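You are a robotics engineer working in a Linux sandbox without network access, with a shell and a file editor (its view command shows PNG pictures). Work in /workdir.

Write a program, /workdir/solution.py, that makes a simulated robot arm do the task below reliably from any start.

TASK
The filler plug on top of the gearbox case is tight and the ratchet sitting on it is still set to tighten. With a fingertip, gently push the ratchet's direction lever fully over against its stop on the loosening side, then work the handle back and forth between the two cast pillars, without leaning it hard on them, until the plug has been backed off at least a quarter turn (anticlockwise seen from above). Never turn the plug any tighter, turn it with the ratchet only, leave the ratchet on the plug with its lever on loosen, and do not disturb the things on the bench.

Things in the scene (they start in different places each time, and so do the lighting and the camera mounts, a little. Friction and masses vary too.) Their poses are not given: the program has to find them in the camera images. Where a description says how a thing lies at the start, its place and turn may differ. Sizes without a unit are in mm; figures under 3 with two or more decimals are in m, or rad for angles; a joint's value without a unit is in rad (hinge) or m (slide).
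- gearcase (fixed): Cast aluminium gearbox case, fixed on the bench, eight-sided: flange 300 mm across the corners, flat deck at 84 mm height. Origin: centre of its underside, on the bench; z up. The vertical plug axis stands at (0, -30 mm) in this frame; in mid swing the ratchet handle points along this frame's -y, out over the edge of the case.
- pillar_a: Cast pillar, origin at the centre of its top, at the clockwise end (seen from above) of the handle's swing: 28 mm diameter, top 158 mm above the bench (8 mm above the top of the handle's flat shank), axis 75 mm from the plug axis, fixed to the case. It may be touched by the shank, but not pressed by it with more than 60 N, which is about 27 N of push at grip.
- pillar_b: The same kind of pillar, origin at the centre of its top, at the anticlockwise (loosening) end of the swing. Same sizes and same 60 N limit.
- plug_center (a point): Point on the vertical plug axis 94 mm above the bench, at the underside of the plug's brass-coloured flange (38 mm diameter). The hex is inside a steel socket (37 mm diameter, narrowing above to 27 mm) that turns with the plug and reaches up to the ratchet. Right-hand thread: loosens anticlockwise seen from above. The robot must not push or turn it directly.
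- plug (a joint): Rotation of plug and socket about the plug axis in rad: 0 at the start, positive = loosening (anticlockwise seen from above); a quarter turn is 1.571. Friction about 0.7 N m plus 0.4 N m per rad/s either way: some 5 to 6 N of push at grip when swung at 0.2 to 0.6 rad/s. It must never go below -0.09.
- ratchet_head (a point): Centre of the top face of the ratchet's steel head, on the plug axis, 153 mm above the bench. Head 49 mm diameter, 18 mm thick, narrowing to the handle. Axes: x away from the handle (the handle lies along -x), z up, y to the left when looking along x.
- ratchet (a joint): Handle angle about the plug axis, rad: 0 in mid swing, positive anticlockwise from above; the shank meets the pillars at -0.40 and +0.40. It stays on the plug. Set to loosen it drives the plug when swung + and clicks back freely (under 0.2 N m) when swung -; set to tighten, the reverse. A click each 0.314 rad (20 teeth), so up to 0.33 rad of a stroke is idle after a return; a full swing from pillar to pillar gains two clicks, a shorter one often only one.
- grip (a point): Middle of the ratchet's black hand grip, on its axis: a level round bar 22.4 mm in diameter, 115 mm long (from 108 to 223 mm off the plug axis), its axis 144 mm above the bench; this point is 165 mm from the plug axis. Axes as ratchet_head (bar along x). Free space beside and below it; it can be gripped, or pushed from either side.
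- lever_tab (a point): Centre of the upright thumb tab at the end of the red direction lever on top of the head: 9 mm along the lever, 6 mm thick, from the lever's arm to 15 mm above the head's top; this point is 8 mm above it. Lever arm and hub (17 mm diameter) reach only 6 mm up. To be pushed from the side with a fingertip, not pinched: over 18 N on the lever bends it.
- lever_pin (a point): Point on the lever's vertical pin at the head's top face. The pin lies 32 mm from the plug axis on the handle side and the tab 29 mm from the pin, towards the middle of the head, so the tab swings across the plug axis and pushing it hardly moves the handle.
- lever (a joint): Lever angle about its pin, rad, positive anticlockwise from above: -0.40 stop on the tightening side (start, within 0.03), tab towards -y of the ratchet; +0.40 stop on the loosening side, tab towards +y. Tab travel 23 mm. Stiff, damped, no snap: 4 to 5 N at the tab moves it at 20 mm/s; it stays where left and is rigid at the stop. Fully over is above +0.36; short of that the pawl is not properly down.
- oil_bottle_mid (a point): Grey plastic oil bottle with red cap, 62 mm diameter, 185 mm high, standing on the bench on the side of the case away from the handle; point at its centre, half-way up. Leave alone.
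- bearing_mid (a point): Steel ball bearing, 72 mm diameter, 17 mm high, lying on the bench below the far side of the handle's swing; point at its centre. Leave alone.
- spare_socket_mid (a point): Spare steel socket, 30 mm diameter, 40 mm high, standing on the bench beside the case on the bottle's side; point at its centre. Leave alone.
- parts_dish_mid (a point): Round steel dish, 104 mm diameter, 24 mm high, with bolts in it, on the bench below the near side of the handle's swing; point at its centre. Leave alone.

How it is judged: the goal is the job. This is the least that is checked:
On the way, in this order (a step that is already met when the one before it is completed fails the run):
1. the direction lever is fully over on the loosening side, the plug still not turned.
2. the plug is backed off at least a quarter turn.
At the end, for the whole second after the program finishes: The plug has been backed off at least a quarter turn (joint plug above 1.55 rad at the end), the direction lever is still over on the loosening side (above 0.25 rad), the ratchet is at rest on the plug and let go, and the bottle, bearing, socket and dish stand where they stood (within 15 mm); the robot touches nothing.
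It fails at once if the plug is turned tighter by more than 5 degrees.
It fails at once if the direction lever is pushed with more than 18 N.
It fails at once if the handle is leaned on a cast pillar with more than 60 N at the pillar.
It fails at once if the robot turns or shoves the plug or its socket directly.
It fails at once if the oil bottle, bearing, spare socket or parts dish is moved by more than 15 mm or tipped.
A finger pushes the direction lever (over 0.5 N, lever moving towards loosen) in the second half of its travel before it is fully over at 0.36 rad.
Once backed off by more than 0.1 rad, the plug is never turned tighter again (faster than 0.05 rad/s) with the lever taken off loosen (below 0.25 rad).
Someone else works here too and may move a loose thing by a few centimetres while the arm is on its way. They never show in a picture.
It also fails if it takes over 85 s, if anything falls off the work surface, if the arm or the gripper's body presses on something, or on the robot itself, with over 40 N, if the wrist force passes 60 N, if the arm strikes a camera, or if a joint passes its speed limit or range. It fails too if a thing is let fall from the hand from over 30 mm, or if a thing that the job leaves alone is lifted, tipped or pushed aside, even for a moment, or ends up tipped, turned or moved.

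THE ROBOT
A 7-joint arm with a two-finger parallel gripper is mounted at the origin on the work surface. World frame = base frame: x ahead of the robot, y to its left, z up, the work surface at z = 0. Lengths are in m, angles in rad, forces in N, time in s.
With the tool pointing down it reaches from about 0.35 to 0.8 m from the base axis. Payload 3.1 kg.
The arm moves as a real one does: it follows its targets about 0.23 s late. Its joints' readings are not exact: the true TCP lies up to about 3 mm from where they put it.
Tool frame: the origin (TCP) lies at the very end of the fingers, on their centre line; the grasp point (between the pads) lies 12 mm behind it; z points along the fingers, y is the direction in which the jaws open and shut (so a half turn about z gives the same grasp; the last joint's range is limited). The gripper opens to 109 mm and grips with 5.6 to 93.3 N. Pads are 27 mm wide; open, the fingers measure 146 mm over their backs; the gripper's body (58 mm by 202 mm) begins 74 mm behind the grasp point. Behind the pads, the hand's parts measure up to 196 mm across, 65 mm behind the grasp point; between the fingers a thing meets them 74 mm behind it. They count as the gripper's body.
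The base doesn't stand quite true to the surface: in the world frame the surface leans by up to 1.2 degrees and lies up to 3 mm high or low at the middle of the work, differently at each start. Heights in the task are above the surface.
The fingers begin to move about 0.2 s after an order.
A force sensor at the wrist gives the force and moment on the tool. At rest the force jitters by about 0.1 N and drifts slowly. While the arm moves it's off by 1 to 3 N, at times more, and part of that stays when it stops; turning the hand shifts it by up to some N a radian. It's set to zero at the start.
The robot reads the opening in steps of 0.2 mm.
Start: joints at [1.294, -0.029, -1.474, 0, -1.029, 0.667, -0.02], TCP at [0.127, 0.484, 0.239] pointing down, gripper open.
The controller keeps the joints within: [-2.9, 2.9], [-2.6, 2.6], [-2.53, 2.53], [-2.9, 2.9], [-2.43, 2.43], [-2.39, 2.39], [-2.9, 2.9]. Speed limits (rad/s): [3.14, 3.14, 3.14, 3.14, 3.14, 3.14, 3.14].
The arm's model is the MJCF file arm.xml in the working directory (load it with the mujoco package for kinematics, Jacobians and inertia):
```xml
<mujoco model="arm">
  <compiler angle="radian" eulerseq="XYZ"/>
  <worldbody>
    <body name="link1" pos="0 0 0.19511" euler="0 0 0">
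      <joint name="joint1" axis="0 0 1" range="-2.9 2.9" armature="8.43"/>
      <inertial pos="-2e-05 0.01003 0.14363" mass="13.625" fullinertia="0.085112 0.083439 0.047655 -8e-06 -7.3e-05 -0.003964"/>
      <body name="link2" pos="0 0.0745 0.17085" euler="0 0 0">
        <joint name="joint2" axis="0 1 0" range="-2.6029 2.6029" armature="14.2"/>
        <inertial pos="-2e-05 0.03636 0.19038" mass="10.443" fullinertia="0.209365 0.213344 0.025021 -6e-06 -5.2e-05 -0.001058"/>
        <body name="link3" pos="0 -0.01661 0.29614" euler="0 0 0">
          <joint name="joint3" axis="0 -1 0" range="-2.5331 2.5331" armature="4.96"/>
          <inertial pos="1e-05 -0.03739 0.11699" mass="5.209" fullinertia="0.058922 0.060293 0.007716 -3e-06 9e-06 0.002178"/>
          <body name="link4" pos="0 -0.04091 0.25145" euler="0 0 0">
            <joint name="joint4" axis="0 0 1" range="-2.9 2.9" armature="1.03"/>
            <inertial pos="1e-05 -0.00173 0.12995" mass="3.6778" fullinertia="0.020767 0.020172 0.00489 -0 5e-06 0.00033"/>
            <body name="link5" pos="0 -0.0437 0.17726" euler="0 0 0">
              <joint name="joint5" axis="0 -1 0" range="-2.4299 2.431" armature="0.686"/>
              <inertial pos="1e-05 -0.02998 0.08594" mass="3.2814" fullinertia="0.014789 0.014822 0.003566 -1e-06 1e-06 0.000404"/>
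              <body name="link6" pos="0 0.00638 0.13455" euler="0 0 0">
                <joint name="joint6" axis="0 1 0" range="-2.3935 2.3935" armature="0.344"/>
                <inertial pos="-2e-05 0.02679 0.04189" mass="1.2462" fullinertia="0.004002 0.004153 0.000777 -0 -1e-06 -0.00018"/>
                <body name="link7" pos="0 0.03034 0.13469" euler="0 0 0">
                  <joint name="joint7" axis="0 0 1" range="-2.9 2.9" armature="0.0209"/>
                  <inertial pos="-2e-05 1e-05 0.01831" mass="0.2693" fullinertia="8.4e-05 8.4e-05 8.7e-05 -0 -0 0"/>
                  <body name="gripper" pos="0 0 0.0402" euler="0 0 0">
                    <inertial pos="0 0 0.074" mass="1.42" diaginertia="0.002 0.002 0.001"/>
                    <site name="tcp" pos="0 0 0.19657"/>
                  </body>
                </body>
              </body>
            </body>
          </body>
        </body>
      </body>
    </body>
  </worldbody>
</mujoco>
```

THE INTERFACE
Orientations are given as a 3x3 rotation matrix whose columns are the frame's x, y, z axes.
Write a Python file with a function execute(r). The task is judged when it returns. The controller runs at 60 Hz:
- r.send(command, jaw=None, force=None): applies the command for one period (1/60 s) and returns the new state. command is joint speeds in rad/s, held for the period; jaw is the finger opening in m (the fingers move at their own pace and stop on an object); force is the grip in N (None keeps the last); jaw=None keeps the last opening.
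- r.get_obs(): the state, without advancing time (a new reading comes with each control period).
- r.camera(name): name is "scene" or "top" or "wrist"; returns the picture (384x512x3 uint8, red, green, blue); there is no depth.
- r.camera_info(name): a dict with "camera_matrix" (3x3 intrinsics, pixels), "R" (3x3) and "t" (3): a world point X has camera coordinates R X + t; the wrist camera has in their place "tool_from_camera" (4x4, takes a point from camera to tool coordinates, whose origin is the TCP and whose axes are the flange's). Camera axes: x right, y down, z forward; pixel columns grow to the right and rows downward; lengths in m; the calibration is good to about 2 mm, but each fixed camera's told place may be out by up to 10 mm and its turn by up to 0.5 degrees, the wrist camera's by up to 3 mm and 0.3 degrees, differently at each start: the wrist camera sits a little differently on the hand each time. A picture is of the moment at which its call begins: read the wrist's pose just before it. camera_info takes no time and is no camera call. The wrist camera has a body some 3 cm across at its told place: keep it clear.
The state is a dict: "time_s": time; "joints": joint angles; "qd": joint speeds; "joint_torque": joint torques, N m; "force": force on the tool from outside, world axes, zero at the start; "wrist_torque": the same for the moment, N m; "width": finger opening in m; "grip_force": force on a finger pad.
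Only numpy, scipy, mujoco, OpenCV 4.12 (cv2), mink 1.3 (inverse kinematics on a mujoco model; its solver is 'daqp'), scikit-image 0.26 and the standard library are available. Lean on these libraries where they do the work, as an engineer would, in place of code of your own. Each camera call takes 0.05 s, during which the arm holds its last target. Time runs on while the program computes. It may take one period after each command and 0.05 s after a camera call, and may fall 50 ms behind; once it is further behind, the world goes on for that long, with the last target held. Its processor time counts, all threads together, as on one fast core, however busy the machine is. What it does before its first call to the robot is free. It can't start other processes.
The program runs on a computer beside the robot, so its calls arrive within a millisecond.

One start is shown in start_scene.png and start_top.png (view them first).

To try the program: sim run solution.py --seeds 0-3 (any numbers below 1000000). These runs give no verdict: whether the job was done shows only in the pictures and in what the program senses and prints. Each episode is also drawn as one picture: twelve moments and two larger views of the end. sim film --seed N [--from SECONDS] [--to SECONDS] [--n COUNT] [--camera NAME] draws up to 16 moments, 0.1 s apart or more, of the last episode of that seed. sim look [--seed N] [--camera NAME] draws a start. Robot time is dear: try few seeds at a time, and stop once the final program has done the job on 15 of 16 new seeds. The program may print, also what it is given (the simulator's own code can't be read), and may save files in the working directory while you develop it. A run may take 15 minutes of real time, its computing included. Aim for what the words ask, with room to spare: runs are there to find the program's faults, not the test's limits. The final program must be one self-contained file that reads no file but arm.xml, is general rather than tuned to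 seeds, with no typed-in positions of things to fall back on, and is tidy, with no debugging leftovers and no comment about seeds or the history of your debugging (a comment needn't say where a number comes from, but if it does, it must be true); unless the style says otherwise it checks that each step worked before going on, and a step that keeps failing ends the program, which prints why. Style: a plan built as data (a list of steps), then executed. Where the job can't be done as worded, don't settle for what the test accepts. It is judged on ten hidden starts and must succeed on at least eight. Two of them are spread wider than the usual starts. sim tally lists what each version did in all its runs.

```bash
cd /workdir; ls -la; cat arm.xml | head -5; sim --help; nproc
```

View /workdir/start_scene.png

View /workdir/start_top.png

```text
total 572
drwxr-xr-x  3 agent agent   4096 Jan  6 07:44 .
drwxr-xr-x 23 root  root    4096 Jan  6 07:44 ..
-rw-r--r--  1 agent agent   2431 Jan  1  1970 arm.xml
drwxr-xr-x  2 agent agent   4096 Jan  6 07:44 pics
-rw-r--r--  1 agent agent 275985 Jan  1  1970 start_scene.png
-rw-r--r--  1 agent agent 288166 Jan  1  1970 start_top.png
<mujoco model="arm">
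  <compiler angle="radian" eulerseq="XYZ"/>
  <worldbody>
    <body name="link1" pos="0 0 0.19511" euler="0 0 0">
      <joint name="joint1" axis="0 0 1" range="-2.9 2.9" armature="8.43"/>
usage: sim [-h] {run,look,film,tally} ...

positional arguments:
  {run,look,film,tally}

options:
  -h, --help            show this help message and exit
4
```

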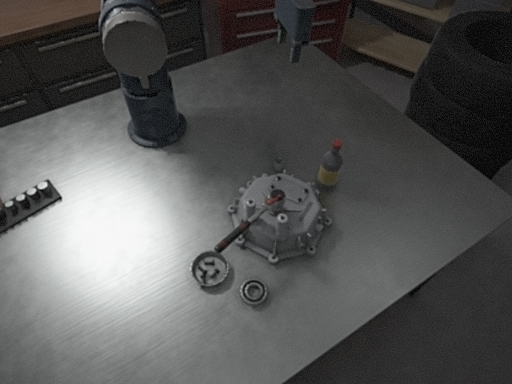

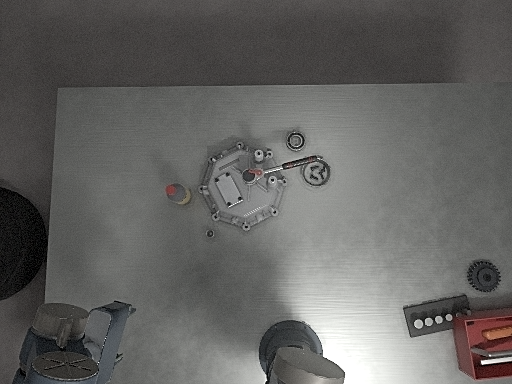

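```bash
cd /workdir; for c in run look film tally; do sim $c --help; done; ls pics; sim tally; python -c "import mujoco,mink;print(mujoco.__version__)"; python -c "import matplotlib" 
```

```text
usage: sim run [-h] [--seeds SEEDS] [--film] program

positional arguments:
  program

options:
  -h, --help     show this help message and exit
  --seeds SEEDS
  --film
usage: sim look [-h] [--seed SEED] [--camera CAMERA]

options:
  -h, --help       show this help message and exit
  --seed SEED
  --camera CAMERA
usage: sim film [-h] [--seed SEED] [--from START] [--to STOP] [--n N]
                [--camera CAMERA]

options:
  -h, --help       show this help message and exit
  --seed SEED
  --from START
  --to STOP
  --n N
  --camera CAMERA
usage: sim tally [-h] [program]

positional arguments:
  program

options:
  -h, --help  show this help message and exit
no runs yet
3.10.0
Traceback (most recent call last):
  File "<string>", line 1, in <module>
    import matplotlib
ModuleNotFoundError: No module named 'matplotlib'
```

```bash
cd /workdir; for s in 1 2 3 4 5 6; do sim look --seed $s --camera top; done; sim look --seed 1 --camera wrist; ls pics
```

```text
picture: /workdir/pics/look_1.png
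picture: /workdir/pics/look_2.png
picture: /workdir/pics/look_3.png
picture: /workdir/pics/look_4.png
picture: /workdir/pics/look_5.png
picture: /workdir/pics/look_6.png
picture: /workdir/pics/look_7.png
look_1.png
look_2.png
look_3.png
look_4.png
look_5.png
look_6.png
look_7.png
```

```bash
cd /workdir; python -c "
import cv2,numpy as np
I=[cv2.imread(f'pics/look_{i}.png') for i in range(1,8)]
print([i.shape for i in I])
cv2.imwrite('m.png',np.vstack([np.hstack(I[:3]),np.hstack(I[3:6])]))"
```

View /workdir/m.png

View /workdir/pics/look_7.png

```text
[(384, 512, 3), (384, 512, 3), (384, 512, 3), (384, 512, 3), (384, 512, 3), (384, 512, 3), (384, 512, 3)]
```

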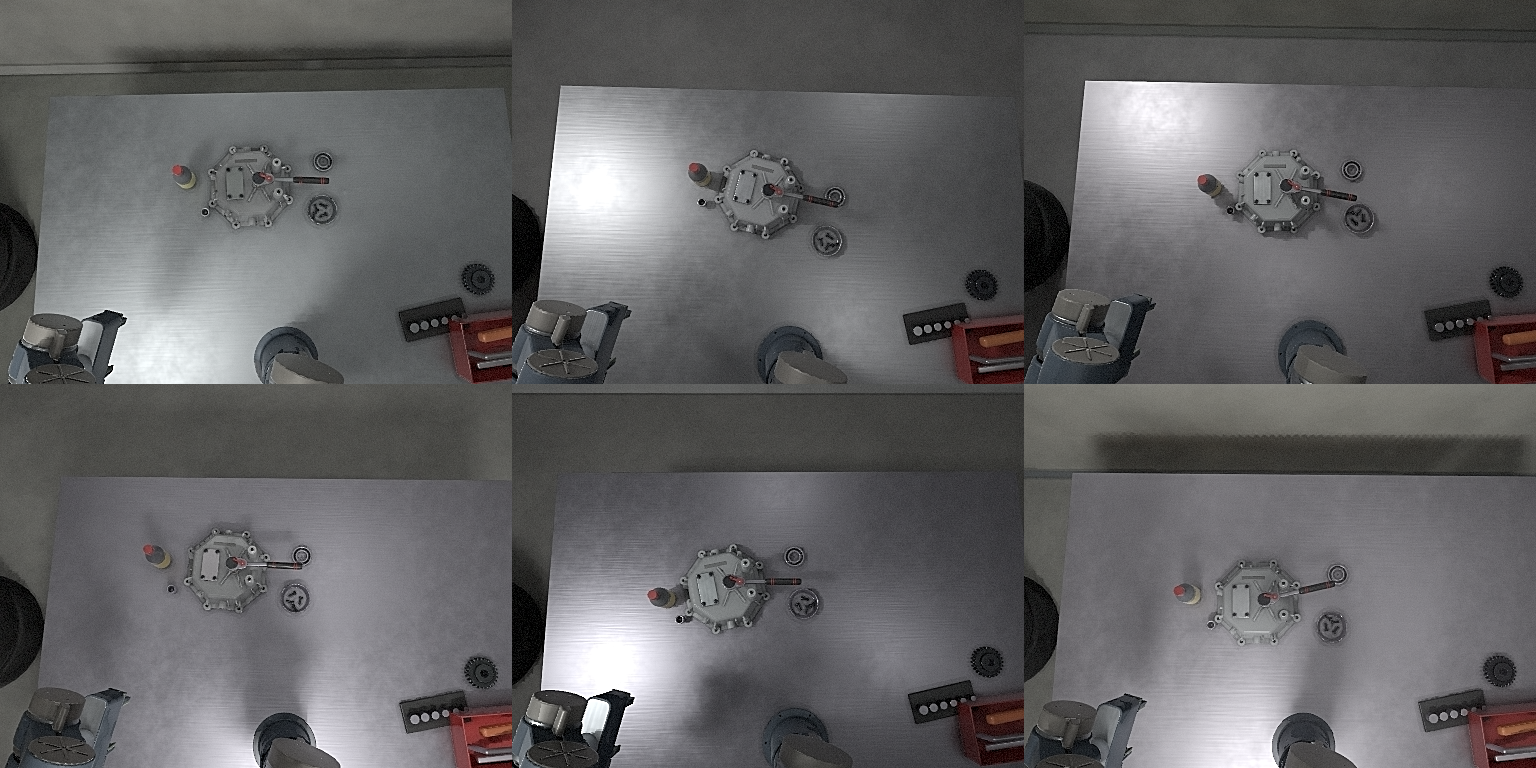

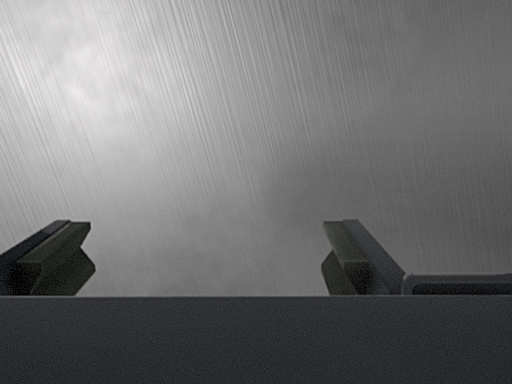

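```bash
cd /workdir; mkdir -p d; cat > p0.py <<'E'
import numpy as np, cv2, mujoco, pickle
np.set_printoptions(precision=4,suppress=True)
def execute(r):
    o=r.get_obs(); print(o)
    for c in ['scene','top','wrist']: print(c,r.camera_info(c))
    m=mujoco.MjModel.from_xml_path('arm.xml');d=mujoco.MjData(m);d.qpos[:]=o['joints'];mujoco.mj_forward(m,d)
    print(d.site_xpos,d.site_xmat.reshape(3,3),d.xpos)
    pickle.dump({c:(r.camera(c),r.camera_info(c)) for c in ['scene','top','wrist']},open('d/p0.pk','wb'))
E
sim run p0.py --seeds 1
```

```text
seed 1: ran (1.45 s)
  peaks (forces smoothed over 0.04 s; joint_speed as a share of its limit): {'wrist_N': 0.06, 'joint_speed': 0.0}
  printed:
    {'time_s': 0.0, 'joints': array([ 1.2941, -0.0218, -1.4746,  0.0015, -1.0319,  0.6673, -0.02  ]), 'qd': array([-0.0011,  0.0001,  0.0023,  0.0019,  0.0013,  0.001 ,  0.001 ]), 'joint_torque': array([ -0.8483, -48.8384,  53.0733,  -2.7982,   3.918 ,  -0.1528,
             0.0053]), 'force': array([0., 0., 0.]), 'wrist_torque': array([ 0.0021, -0.0047,  0.0014]), 'grip_force': 0.0, 'width': 0.109436}
    scene {'camera_matrix': array([[349.3312,   0.    , 253.6511],
           [  0.    , 349.3312, 192.3255],
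           [  0.    ,   0.    ,   1.    ]]), 'R': array([[ 0.6103,  0.7922, -0.0027],
           [ 0.6248, -0.4834, -0.6132],
           [-0.487 ,  0.3725, -0.7899]]), 't': array([-0.416 , -0.2234,  1.2797])}
    top {'camera_matrix': array([[360.3071,   0.    , 255.5695],
           [  0.    , 360.3071, 190.4893],
           [  0.    ,   0.    ,   1.    ]]), 'R': array([[-0.0199, -0.9998, -0.0051],
           [-0.9896,  0.0204, -0.1424],
           [ 0.1425,  0.0022, -0.9898]]), 't': array([0.1141, 0.5552, 1.1995])}
    wrist {'camera_matrix': array([[393.5697,   0.    , 253.5381],
           [  0.    , 393.5697, 186.7919],
           [  0.    ,   0.    ,   1.    ]]), 'tool_from_camera': array([[-0.0011,  0.9692,  0.2461, -0.0714],
           [-1.    , -0.0013,  0.0006, -0.0196],
           [ 0.0009, -0.2461,  0.9692, -0.1761],
           [ 0.    ,  0.    ,  0.    ,  1.    ]])}
    [[0.1256 0.4816 0.2345]] [[-0.2536 -0.9673 -0.0043]
     [-0.9672  0.2537 -0.0096]
     [ 0.0104  0.0017 -0.9999]] [[ 0.      0.      0.    ]
     [ 0.      0.      0.1951]
     [-0.0717  0.0203  0.366 ]
     [-0.0575  0.0096  0.662 ]
     [ 0.0501  0.2386  0.6916]
     [ 0.1402  0.396   0.7125]
     [ 0.1564  0.4769  0.6059]
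     [ 0.1266  0.4838  0.4713]
     [ 0.1264  0.4835  0.4311]]
1 run
```

```bash
cd /workdir; cat > p1.py <<'E'
import numpy as np, cv2, mujoco, pickle, time
from scipy.spatial.transform import Rotation as Rot
np.set_printoptions(precision=4,suppress=True,linewidth=200)
m=mujoco.MjModel.from_xml_path('arm.xml');d=mujoco.MjData(m)
def fk(q):
    d.qpos[:]=q;mujoco.mj_kinematics(m,d);mujoco.mj_comPos(m,d)
    return d.site_xpos[0].copy(),d.site_xmat[0].reshape(3,3).copy()
def jac():
    J=np.zeros((6,7));mujoco.mj_jacSite(m,d,J[:3],J[3:],0);return J
def down(y): return np.array([[np.cos(y),np.sin(y),0],[np.sin(y),-np.cos(y),0],[0,0,-1]])
def ik(p,R,q,qn):
    q=q.copy()
    for i in range(100):
        p0,R0=fk(q);J=jac();e=np.r_[p-p0,Rot.from_matrix(R@R0.T).as_rotvec()]
        Ji=np.linalg.pinv(J);dq=Ji@e+0.2*(np.eye(7)-Ji@J)@((qn-q)*np.array([0,0,0,1,0,1,0.]))
        q+=dq*min(1,0.2/np.abs(dq).max())
    return q
def execute(r):
    q=np.array(r.get_obs()['joints']);qn=q.copy()
    out={'fixed':{c:(r.camera(c),r.camera_info(c)) for c in ['scene','top']},'views':[],'log':[]}
    def go(p,y,T,jaw=None):
        nonlocal q
        q1=ik(np.array(p),down(y),q,qn);print(q1);n=int(T*60);q0=q.copy()
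        for i in range(1,n+41):
            s=min(1,i/n);s=s**3*(10-15*s+6*s*s);qq=q0+s*(q1-q0)
            o=r.send((qq-q)*60,jaw=jaw);q=qq;out['log'].append((q.copy(),o))
        o=r.get_obs();out['views'].append((r.camera('wrist'),r.camera_info('wrist'),fk(o['joints']),o))
        print(o['joints']-q,o['force'])
    go([0.2,0.48,0.33],-2.2,1.2)
    go([0.57,0.05,0.33],np.pi/2-2*np.pi,3)
    go([0.57,0.08,0.24],np.pi/2,1.5)
    go([0.57,0.08,0.20],np.pi/2,1.0,jaw=0)
    go([0.57,-0.04,0.22],np.pi/2,1.5,jaw=0)
    go([0.57,0.08,0.22],np.pi/2+.6,1.5,jaw=0.03)
    pickle.dump(out,open('d/p1.pk','wb'))
    V=[v[0] for v in out['views']]
    cv2.imwrite('m.png',np.vstack([np.hstack(V[:3]),np.hstack(V[3:6])])[...,::-1])
E
sim run p1.py --seeds 1
```

View /workdir/m.png

```text
seed 1: ran (15.47 s, 0.07 s of it while the program computed)
  peaks (forces smoothed over 0.04 s; joint_speed as a share of its limit): {'wrist_N': 0.87, 'joint_speed': 0.28}
  printed:
    [ 1.1568  0.1146 -1.1063  0.     -1.253   0.6677  0.2152]
    [ 0.0001 -0.0076 -0.0003 -0.0013  0.0027 -0.0002 -0.0001] [-0.2612  0.1307 -0.0113]
    [ 0.07    0.3113 -0.879   0.     -1.2833  0.668   1.6408]
    [ 0.0001 -0.0075  0.     -0.0016  0.0026 -0.0005 -0.    ] [-0.517   0.5763 -0.0352]
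    [ 0.1221  0.2324 -1.1908 -0.     -1.0514  0.667   1.6929]
    [-0.0002 -0.0074  0.0003 -0.0014  0.0026 -0.0001 -0.    ] [-0.4928  0.4854  0.0811]
    [ 0.1221  0.2182 -1.3011  0.     -0.955   0.6673  1.6929]
    [-0.0001 -0.0075  0.0003 -0.0014  0.0026 -0.0005  0.    ] [-0.4691  0.6686  0.1646]
    [-0.0876  0.2086 -1.2653 -0.     -1.0003  0.6674  1.4832]
    [ 0.0001 -0.0075  0.     -0.0014  0.0026 -0.0003  0.    ] [-0.459   0.5204  0.0605]
    [ 0.1221  0.2234 -1.2483  0.     -1.0025  0.6674  1.0929]
    [-0.0004 -0.0075  0.0001 -0.0016  0.0026 -0.0002  0.    ] [-0.3796  0.4066 -0.0283]
seed 1 drawn, picture: /workdir/pics/film_2_1.png
1 run
```

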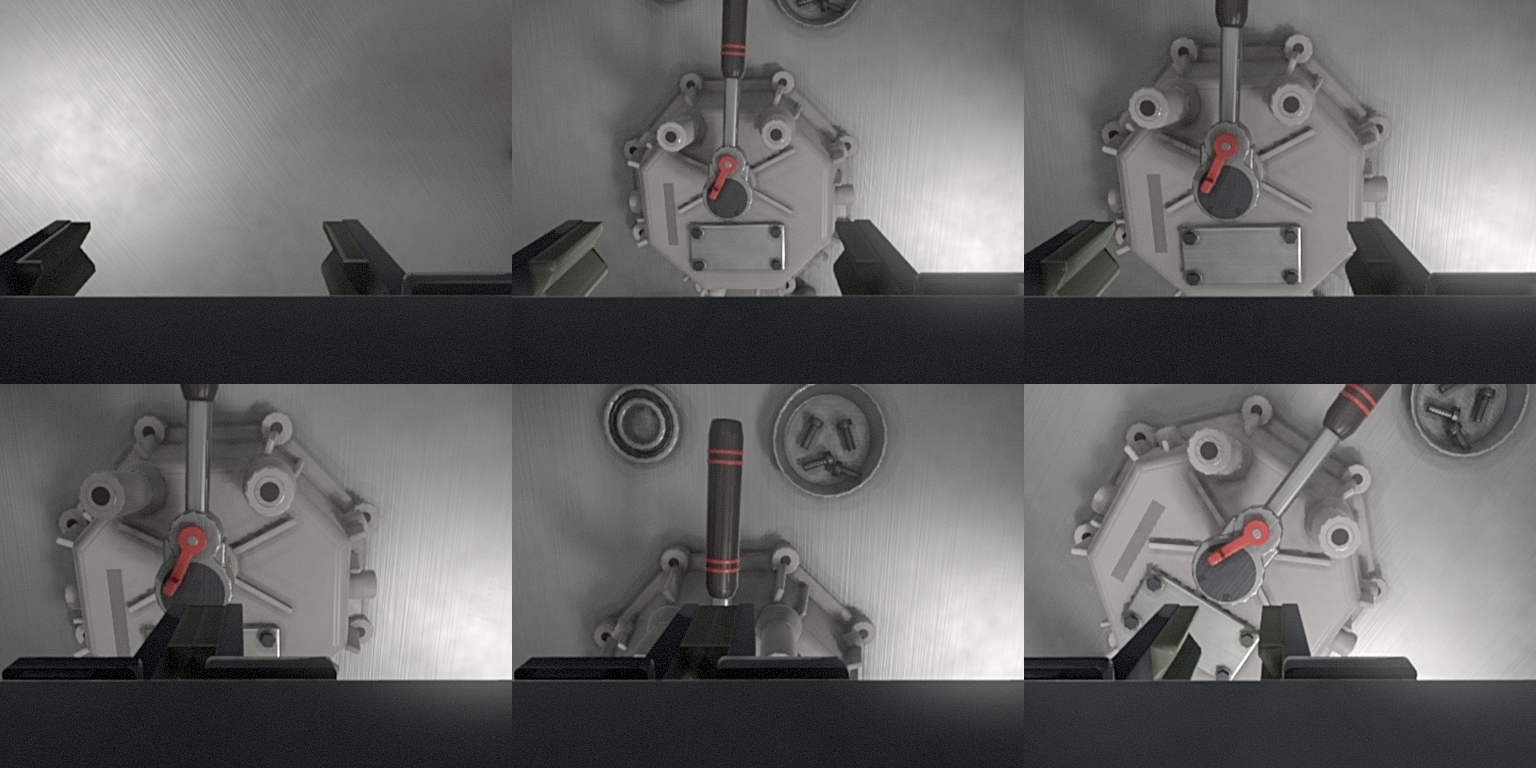

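```bash
cd /workdir; cat > a.py <<'E'
import pickle,cv2,numpy as np
np.set_printoptions(precision=4,suppress=True,linewidth=200)
o=pickle.load(open('d/p1.pk','rb'))
V=[v[0] for v in o['views']]
z=lambda I,x,y,w,h,s:cv2.resize(I[y:y+h,x:x+w],None,fx=s,fy=s,interpolation=cv2.INTER_CUBIC)
T=o['fixed']['top'][0]
cv2.imwrite('m.png',np.vstack([np.hstack([z(V[2],100,70,200,160,4),z(V[3],90,110,200,160,4)]),np.hstack([z(T,230,140,100,80,8),z(V[5],130,110,200,160,4)])])[...,::-1])
for q,ob in o['log'][:130:5]: print(round(ob['time_s'],3),ob['joints']-q,ob['force'],ob['width'])
for q,ob in o['log'][130:600:12]: print(round(ob['time_s'],3),ob['joints']-q,ob['force'],ob['width'])
E
python a.py
```

View /workdir/m.png

View /workdir/pics/film_2_1.png

```text
0.117 [ 0. -0.  0.  0.  0.  0.  0.] [ 0.1752  0.0317 -0.1039] 0.109436
0.2 [ 0.0007 -0.0007 -0.0018  0.      0.0011  0.     -0.0012] [-0.1386 -0.0733 -0.164 ] 0.109436
0.283 [ 0.0039 -0.0038 -0.01    0.0001  0.0061  0.     -0.0066] [ 0.1505 -0.194  -0.0526] 0.109436
0.367 [ 0.0103 -0.0102 -0.0258  0.0003  0.0164 -0.0001 -0.0161] [-0.473   0.0074 -0.5804] 0.109436
0.45 [ 0.0182 -0.0204 -0.0467  0.0004  0.0289  0.0001 -0.029 ] [-0.9298 -0.1025 -0.6029] 0.109436
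0.533 [ 0.0266 -0.0318 -0.0686  0.      0.0427 -0.     -0.0432] [-1.8341  1.4143  0.4627] 0.109436
0.617 [ 0.0341 -0.0406 -0.0892 -0.0004  0.0556 -0.     -0.0566] [-1.3839  0.871  -0.7529] 0.109436
0.7 [ 0.04   -0.0468 -0.1057 -0.0004  0.0655 -0.0001 -0.0672] [ 0.0897  0.1131 -1.7767] 0.109436
0.783 [ 0.0434 -0.0501 -0.1153 -0.0004  0.0715 -0.0001 -0.0736] [-0.171   0.0796 -1.521 ] 0.109436
0.867 [ 0.0438 -0.0505 -0.1164 -0.0005  0.0727 -0.0002 -0.0748] [-0.5136  0.3493 -1.08  ] 0.109436
0.95 [ 0.0409 -0.0478 -0.109  -0.0007  0.0688 -0.0003 -0.0706] [ 0.306   0.0816 -0.0017] 0.109436
1.033 [ 0.0351 -0.0422 -0.0939 -0.0009  0.0602 -0.0003 -0.0616] [-0.8566 -0.7901  1.5809] 0.109436
1.117 [ 0.0273 -0.0345 -0.0732 -0.0012  0.0483 -0.0003 -0.0489] [-0.7809 -0.4739 -0.0315] 0.109436
1.2 [ 0.0185 -0.0258 -0.05   -0.0014  0.0347 -0.0003 -0.0345] [ 0.2388  0.0164 -0.0965] 0.109436
1.283 [ 0.0104 -0.018  -0.0288 -0.0015  0.022  -0.0003 -0.021 ] [0.6819 0.4812 0.8366] 0.109436
1.367 [ 0.0053 -0.0128 -0.015  -0.0015  0.0131 -0.0003 -0.0115] [0.5296 0.1959 1.0423] 0.109436
1.45 [ 0.0028 -0.0101 -0.0081 -0.0014  0.008  -0.0002 -0.006 ] [ 0.6002  0.3147 -0.2772] 0.109436
1.533 [ 0.0017 -0.0089 -0.0046 -0.0014  0.0053 -0.0002 -0.0031] [-0.3242  0.1281  0.2012] 0.109436
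1.617 [ 0.0012 -0.0084 -0.0027 -0.0013  0.004  -0.0002 -0.0015] [-0.2297  0.4953 -0.0474] 0.109436
1.7 [ 0.0008 -0.0081 -0.0016 -0.0014  0.0033 -0.0002 -0.0007] [-0.253  -0.0591 -0.0813] 0.109436
1.783 [ 0.0005 -0.0079 -0.001  -0.0013  0.003  -0.0003 -0.0003] [-0.2203  0.0521 -0.113 ] 0.109436
1.867 [ 0.0003 -0.0078 -0.0006 -0.0013  0.0028 -0.0002 -0.0002] [-0.4159  0.2368  0.2145] 0.109436
1.95 [ 0.0002 -0.0077 -0.0004 -0.0013  0.0027 -0.0002 -0.0001] [ 0.0226  0.1076 -0.1559] 0.109436
2.083 [ 0.0001 -0.0076 -0.0001 -0.0013  0.0027 -0.0002 -0.0002] [0.0172 0.202  0.0086] 0.109436
2.167 [ 0.0012 -0.0077 -0.0003 -0.0013  0.0027 -0.0002 -0.0016] [-0.0608  0.112  -0.0423] 0.109436
2.25 [ 0.0042 -0.0083 -0.0009 -0.0013  0.0028 -0.0002 -0.0055] [-0.0388  0.005  -0.1364] 0.109436
2.333 [ 0.0095 -0.0092 -0.0019 -0.0013  0.0029 -0.0002 -0.0121] [-0.4318  0.0203  0.1469] 0.109436
2.533 [ 0.03   -0.013  -0.0061 -0.0014  0.0034 -0.0002 -0.0385] [-0.8909  1.0429  0.2758] 0.109436
2.733 [ 0.0575 -0.0179 -0.0119 -0.0014  0.0042 -0.0002 -0.0745] [-0.9852 -0.4101  0.9949] 0.109436
2.933 [ 0.087  -0.0231 -0.0181 -0.0013  0.0051 -0.0003 -0.1134] [-1.6189  0.3202  1.2201] 0.109436
3.133 [ 0.114  -0.0278 -0.0237 -0.0014  0.0059 -0.0003 -0.149 ] [-2.2228  0.303   1.0858] 0.109436
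3.333 [ 0.1346 -0.0313 -0.0281 -0.0014  0.0066 -0.0004 -0.1763] [-1.7781  0.464  -1.8436] 0.109436
3.533 [ 0.1461 -0.0331 -0.0305 -0.0015  0.007  -0.0005 -0.1921] [-5.4039  0.3855 -0.3828] 0.109436
3.733 [ 0.1474 -0.0331 -0.0309 -0.0016  0.0071 -0.0005 -0.1946] [ 0.4289  1.32   -0.9518] 0.109436
3.933 [ 0.1382 -0.0312 -0.029  -0.0019  0.0069 -0.0006 -0.1835] [-3.5097  0.4527 -4.6293] 0.109436
4.133 [ 0.1196 -0.0277 -0.0252 -0.0021  0.0063 -0.0006 -0.16  ] [0.3539 1.2355 0.4076] 0.109436
4.333 [ 0.0937 -0.0229 -0.0199 -0.0023  0.0055 -0.0006 -0.1269] [-0.4234 -0.8969  1.7456] 0.109436
4.533 [ 0.0639 -0.0175 -0.0137 -0.0024  0.0046 -0.0005 -0.0884] [0.9576 0.1351 0.8037] 0.109436
4.733 [ 0.0346 -0.0121 -0.0075 -0.0024  0.0037 -0.0005 -0.0501] [ 0.3286 -0.0251  1.1209] 0.109436
4.933 [ 0.0131 -0.0091 -0.0028 -0.0023  0.003  -0.0005 -0.0195] [-0.7725 -0.024   0.0459] 0.109436
5.133 [ 0.0036 -0.008  -0.0006 -0.0022  0.0027 -0.0005 -0.0045] [-0.028   0.5839  0.2246] 0.109436
5.333 [ 0.0013 -0.0077 -0.0001 -0.0021  0.0026 -0.0005 -0.0008] [-0.6603  0.6948 -0.1025] 0.109436
5.533 [ 0.0004 -0.0076  0.     -0.0017  0.0026 -0.0005 -0.0001] [-0.3088  0.5769  0.3646] 0.109436
5.783 [-0.0001 -0.0075  0.0002 -0.0015  0.0025 -0.0005 -0.    ] [-0.3961  0.6298 -0.0473] 0.109436
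5.983 [-0.0019 -0.0047  0.0111 -0.0015 -0.0056 -0.0004 -0.0017] [-0.7073  0.524   0.1547] 0.109436
6.183 [-0.0081  0.0038  0.0385 -0.0016 -0.0258 -0.0003 -0.0061] [-0.5085  0.2861  0.3508] 0.109436
6.383 [-0.012   0.0098  0.0665 -0.0015 -0.0465 -0.0001 -0.011 ] [-1.0008  0.7302 -0.0036] 0.109436
6.583 [-0.0138  0.0132  0.0806 -0.0015 -0.0577  0.0001 -0.0135] [-1.0717  0.5318  0.7464] 0.109436
6.783 [-0.0126  0.0116  0.0738 -0.0014 -0.0534  0.0003 -0.0126] [-1.643  1.027 -0.681] 0.109436
6.983 [-0.0082  0.0052  0.0483 -0.0013 -0.0351  0.0005 -0.0085] [-0.8355  0.3663 -0.5354] 0.109436
7.183 [-0.0033 -0.0025  0.0192 -0.0013 -0.0125  0.0005 -0.0034] [-1.1631  0.8064 -0.8082] 0.109436
7.383 [-0.0009 -0.0064  0.0047 -0.0014 -0.0008  0.0005 -0.0008] [-0.7269  0.4765  0.0821] 0.109436
7.583 [-0.0005 -0.0072  0.0014 -0.0014  0.002   0.0005 -0.0001] [-0.7806  0.3597  0.1618] 0.109436
7.783 [-0.0003 -0.0074  0.0005 -0.0014  0.0025 -0.     -0.    ] [-0.5664  0.2545 -0.0158] 0.109436
8.033 [-0.0002 -0.0074  0.0007 -0.0014  0.0021 -0.0002  0.    ] [-0.418   0.3632  0.0865] 0.109436
8.233 [-0.0002 -0.0058  0.0141 -0.0014 -0.0092 -0.0002  0.    ] [-0.4818  0.8164 -0.0967] 0.099844
8.433 [-0.0002 -0.0032  0.0347 -0.0014 -0.0271 -0.0004  0.    ] [-0.3103  0.8523  0.4496] 0.060822
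8.633 [-0.0001 -0.0022  0.0398 -0.0014 -0.0324 -0.0004 -0.    ] [-0.6734  0.9694  0.1042] 0.020492
8.833 [-0.0001 -0.0041  0.024  -0.0014 -0.0192 -0.0005  0.    ] [-0.1451  0.123  -0.1029] 0.000436
9.033 [-0.0002 -0.0066  0.0064 -0.0014 -0.0034 -0.0005  0.    ] [-0.3026  0.0985 -0.4848] 0.000436
9.233 [-0.0001 -0.0075  0.0018 -0.0014  0.0015 -0.0005 -0.    ] [-0.3397  0.626   0.2624] 0.000436
9.433 [-0.0001 -0.0075  0.0006 -0.0014  0.0024 -0.0005  0.    ] [-0.3601  0.6454  0.047 ] 0.000436
9.683 [-0.0001 -0.0075  0.0002 -0.0014  0.0026 -0.0005 -0.    ] [-0.5281  0.5696 -0.028 ] 0.000436
9.883 [ 0.0049 -0.0073 -0.0007 -0.0014  0.0037 -0.0005  0.005 ] [-0.415   0.5419  0.1894] 0.000436
10.083 [ 0.0235 -0.0064 -0.0047 -0.0013  0.0087 -0.0005  0.0216] [0.3658 0.8778 0.1117] 0.000436
10.283 [ 0.0423 -0.0056 -0.0081 -0.0013  0.0123 -0.0005  0.0414] [0.6847 0.0318 0.3147] 0.000436
```

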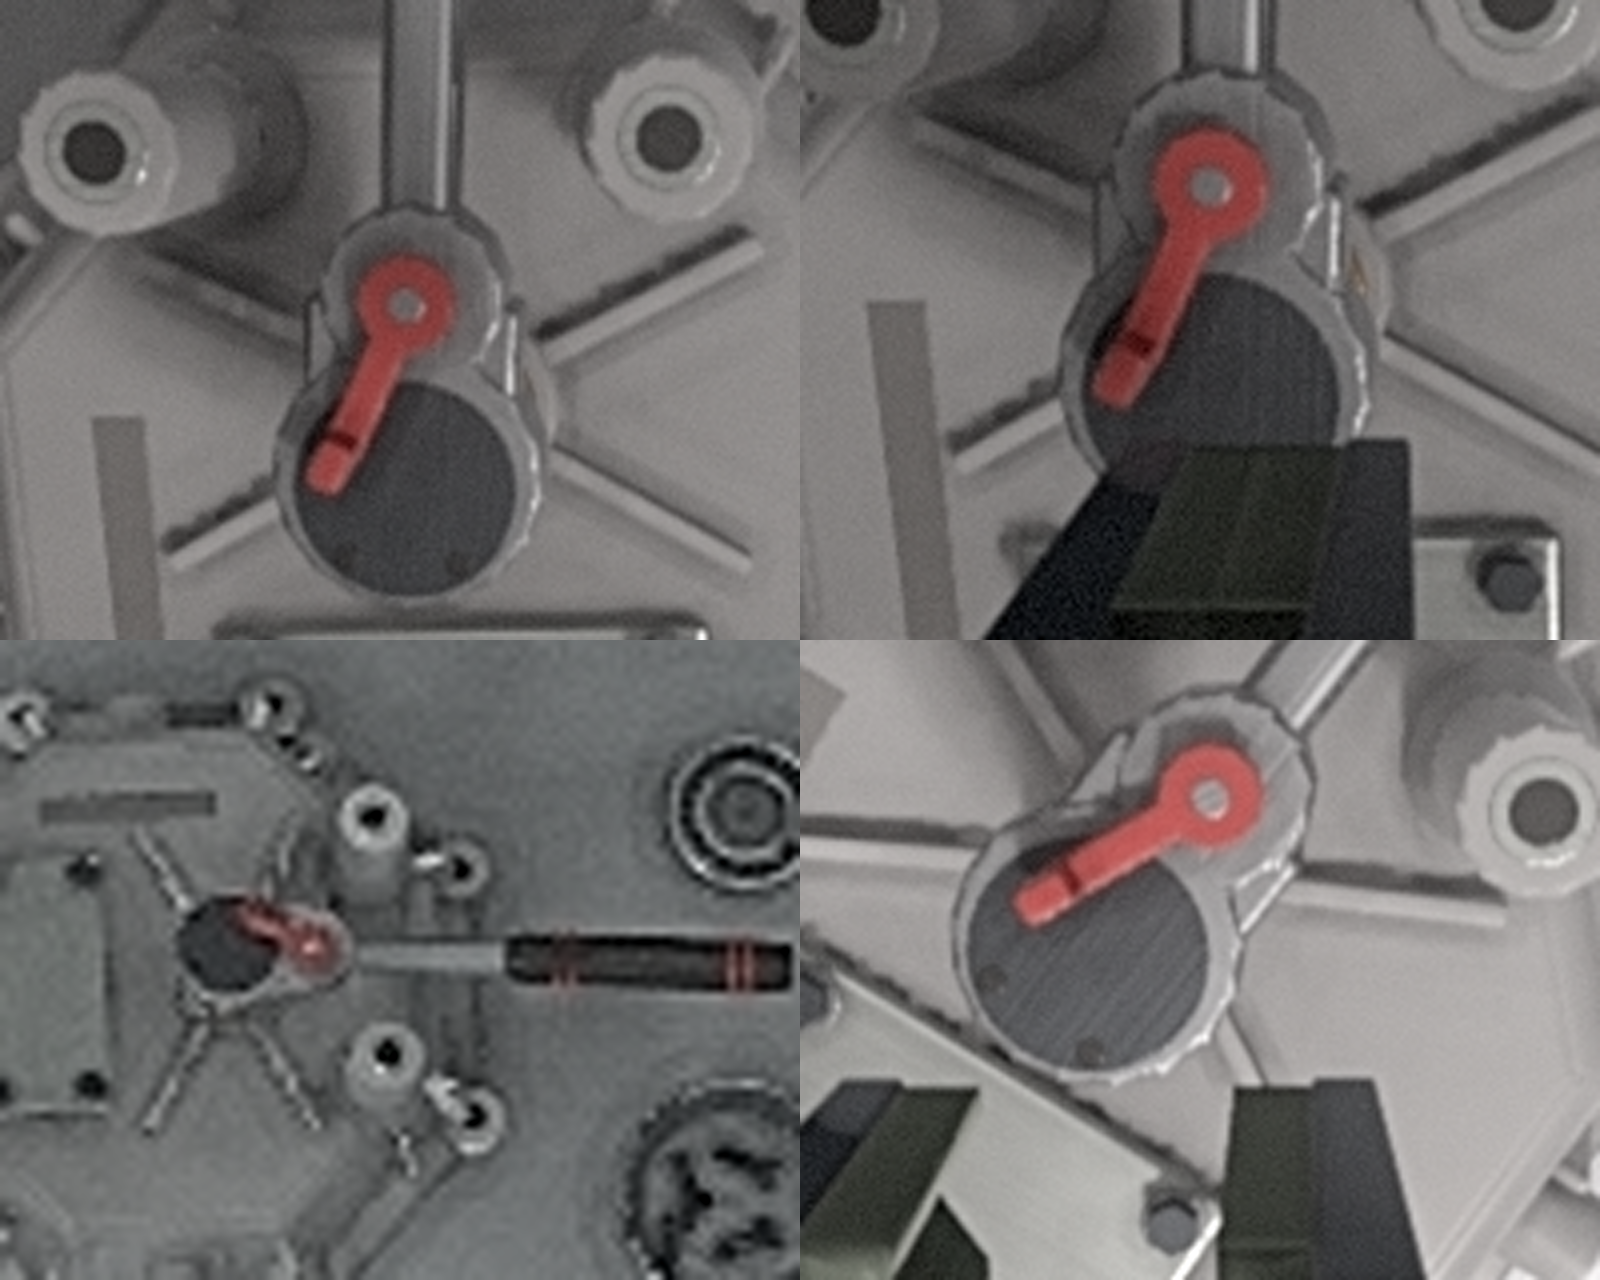

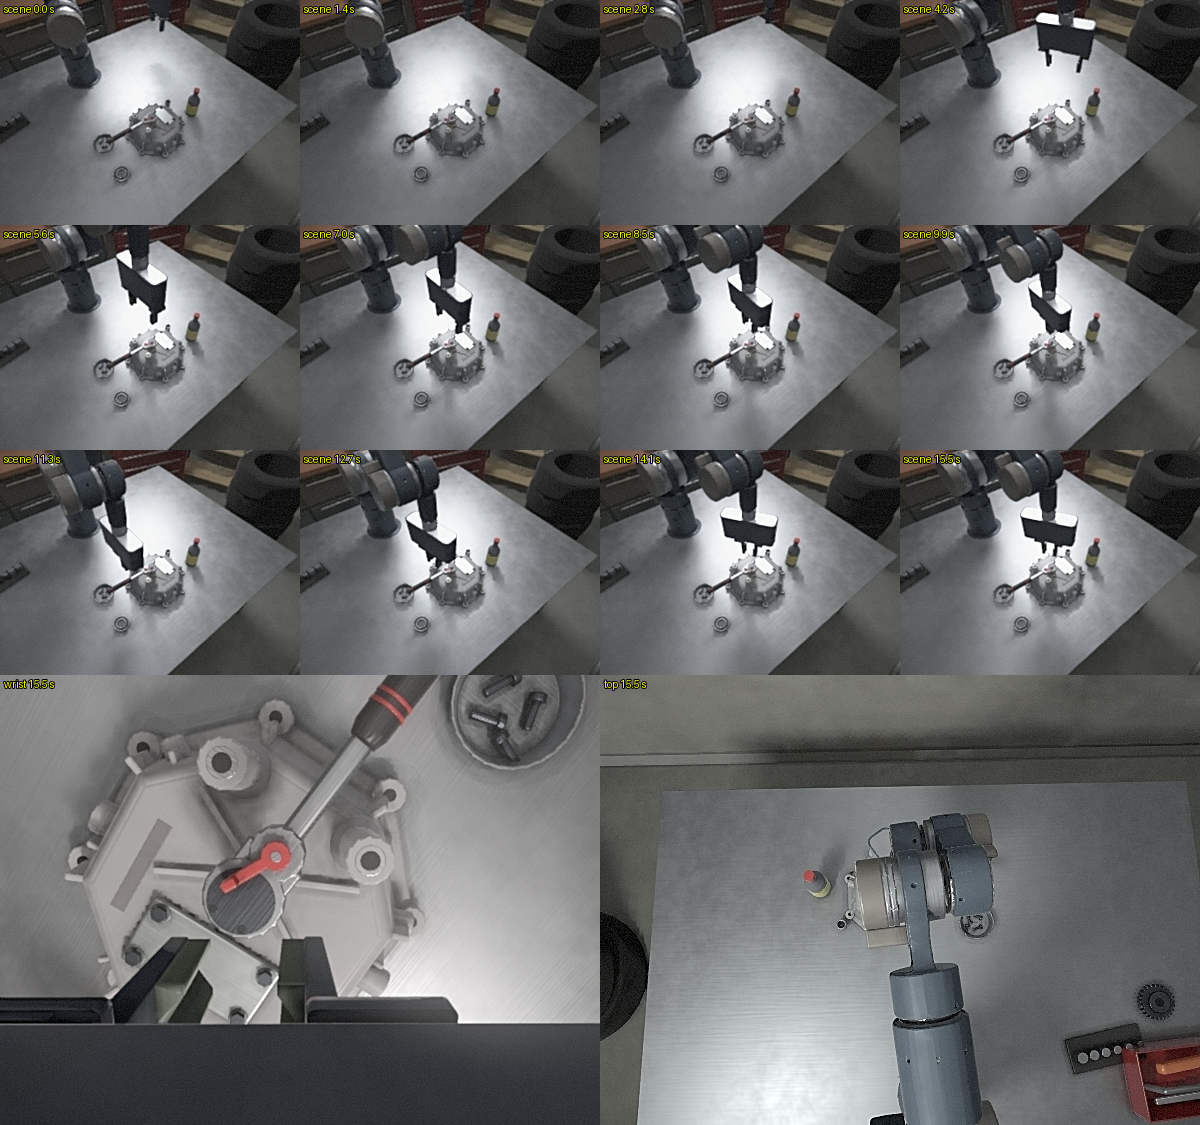

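```bash
cd /workdir; for s in $(seq 7 36); do f=$(sim look --seed $s --camera top | awk '{print $2}'); cp $f d/top_$s.png; done; for s in 1 2 3 4 5 6; do cp pics/look_$s.png d/top_$s.png; done
cat > a.py <<'E'
import pickle,cv2,numpy as np
I=[cv2.resize(cv2.imread(f'd/top_{s}.png')[110:270,150:370],None,fx=1.3,fy=1.3) for s in range(1,37)]
cv2.imwrite('m.png',np.vstack([np.hstack(I[i:i+6]) for i in range(0,36,6)]))
o=pickle.load(open('d/p1.pk','rb'))
def rect(v,z,c,half=0.2,res=0.00025):
    im,info,(p,R),_=v
    T=np.eye(4);T[:3,:3]=R;T[:3,3]=p;C=np.linalg.inv(T@info['tool_from_camera'])
    P=info['camera_matrix']@C[:3]
    H=P@np.array([[res,0,c[0]-0.08],[0,res,c[1]-0.25],[0,0,z],[0,0,1]])
    return cv2.warpPerspective(im,H,(640,1200),flags=cv2.WARP_INVERSE_MAP|cv2.INTER_CUBIC)
cv2.imwrite('m2.png',np.hstack([rect(o['views'][i],0.157,(0.57,0.08)) for i in (2,4,5)])[...,::-1])
E
python a.py
```

View /workdir/m.png

View /workdir/m2.png

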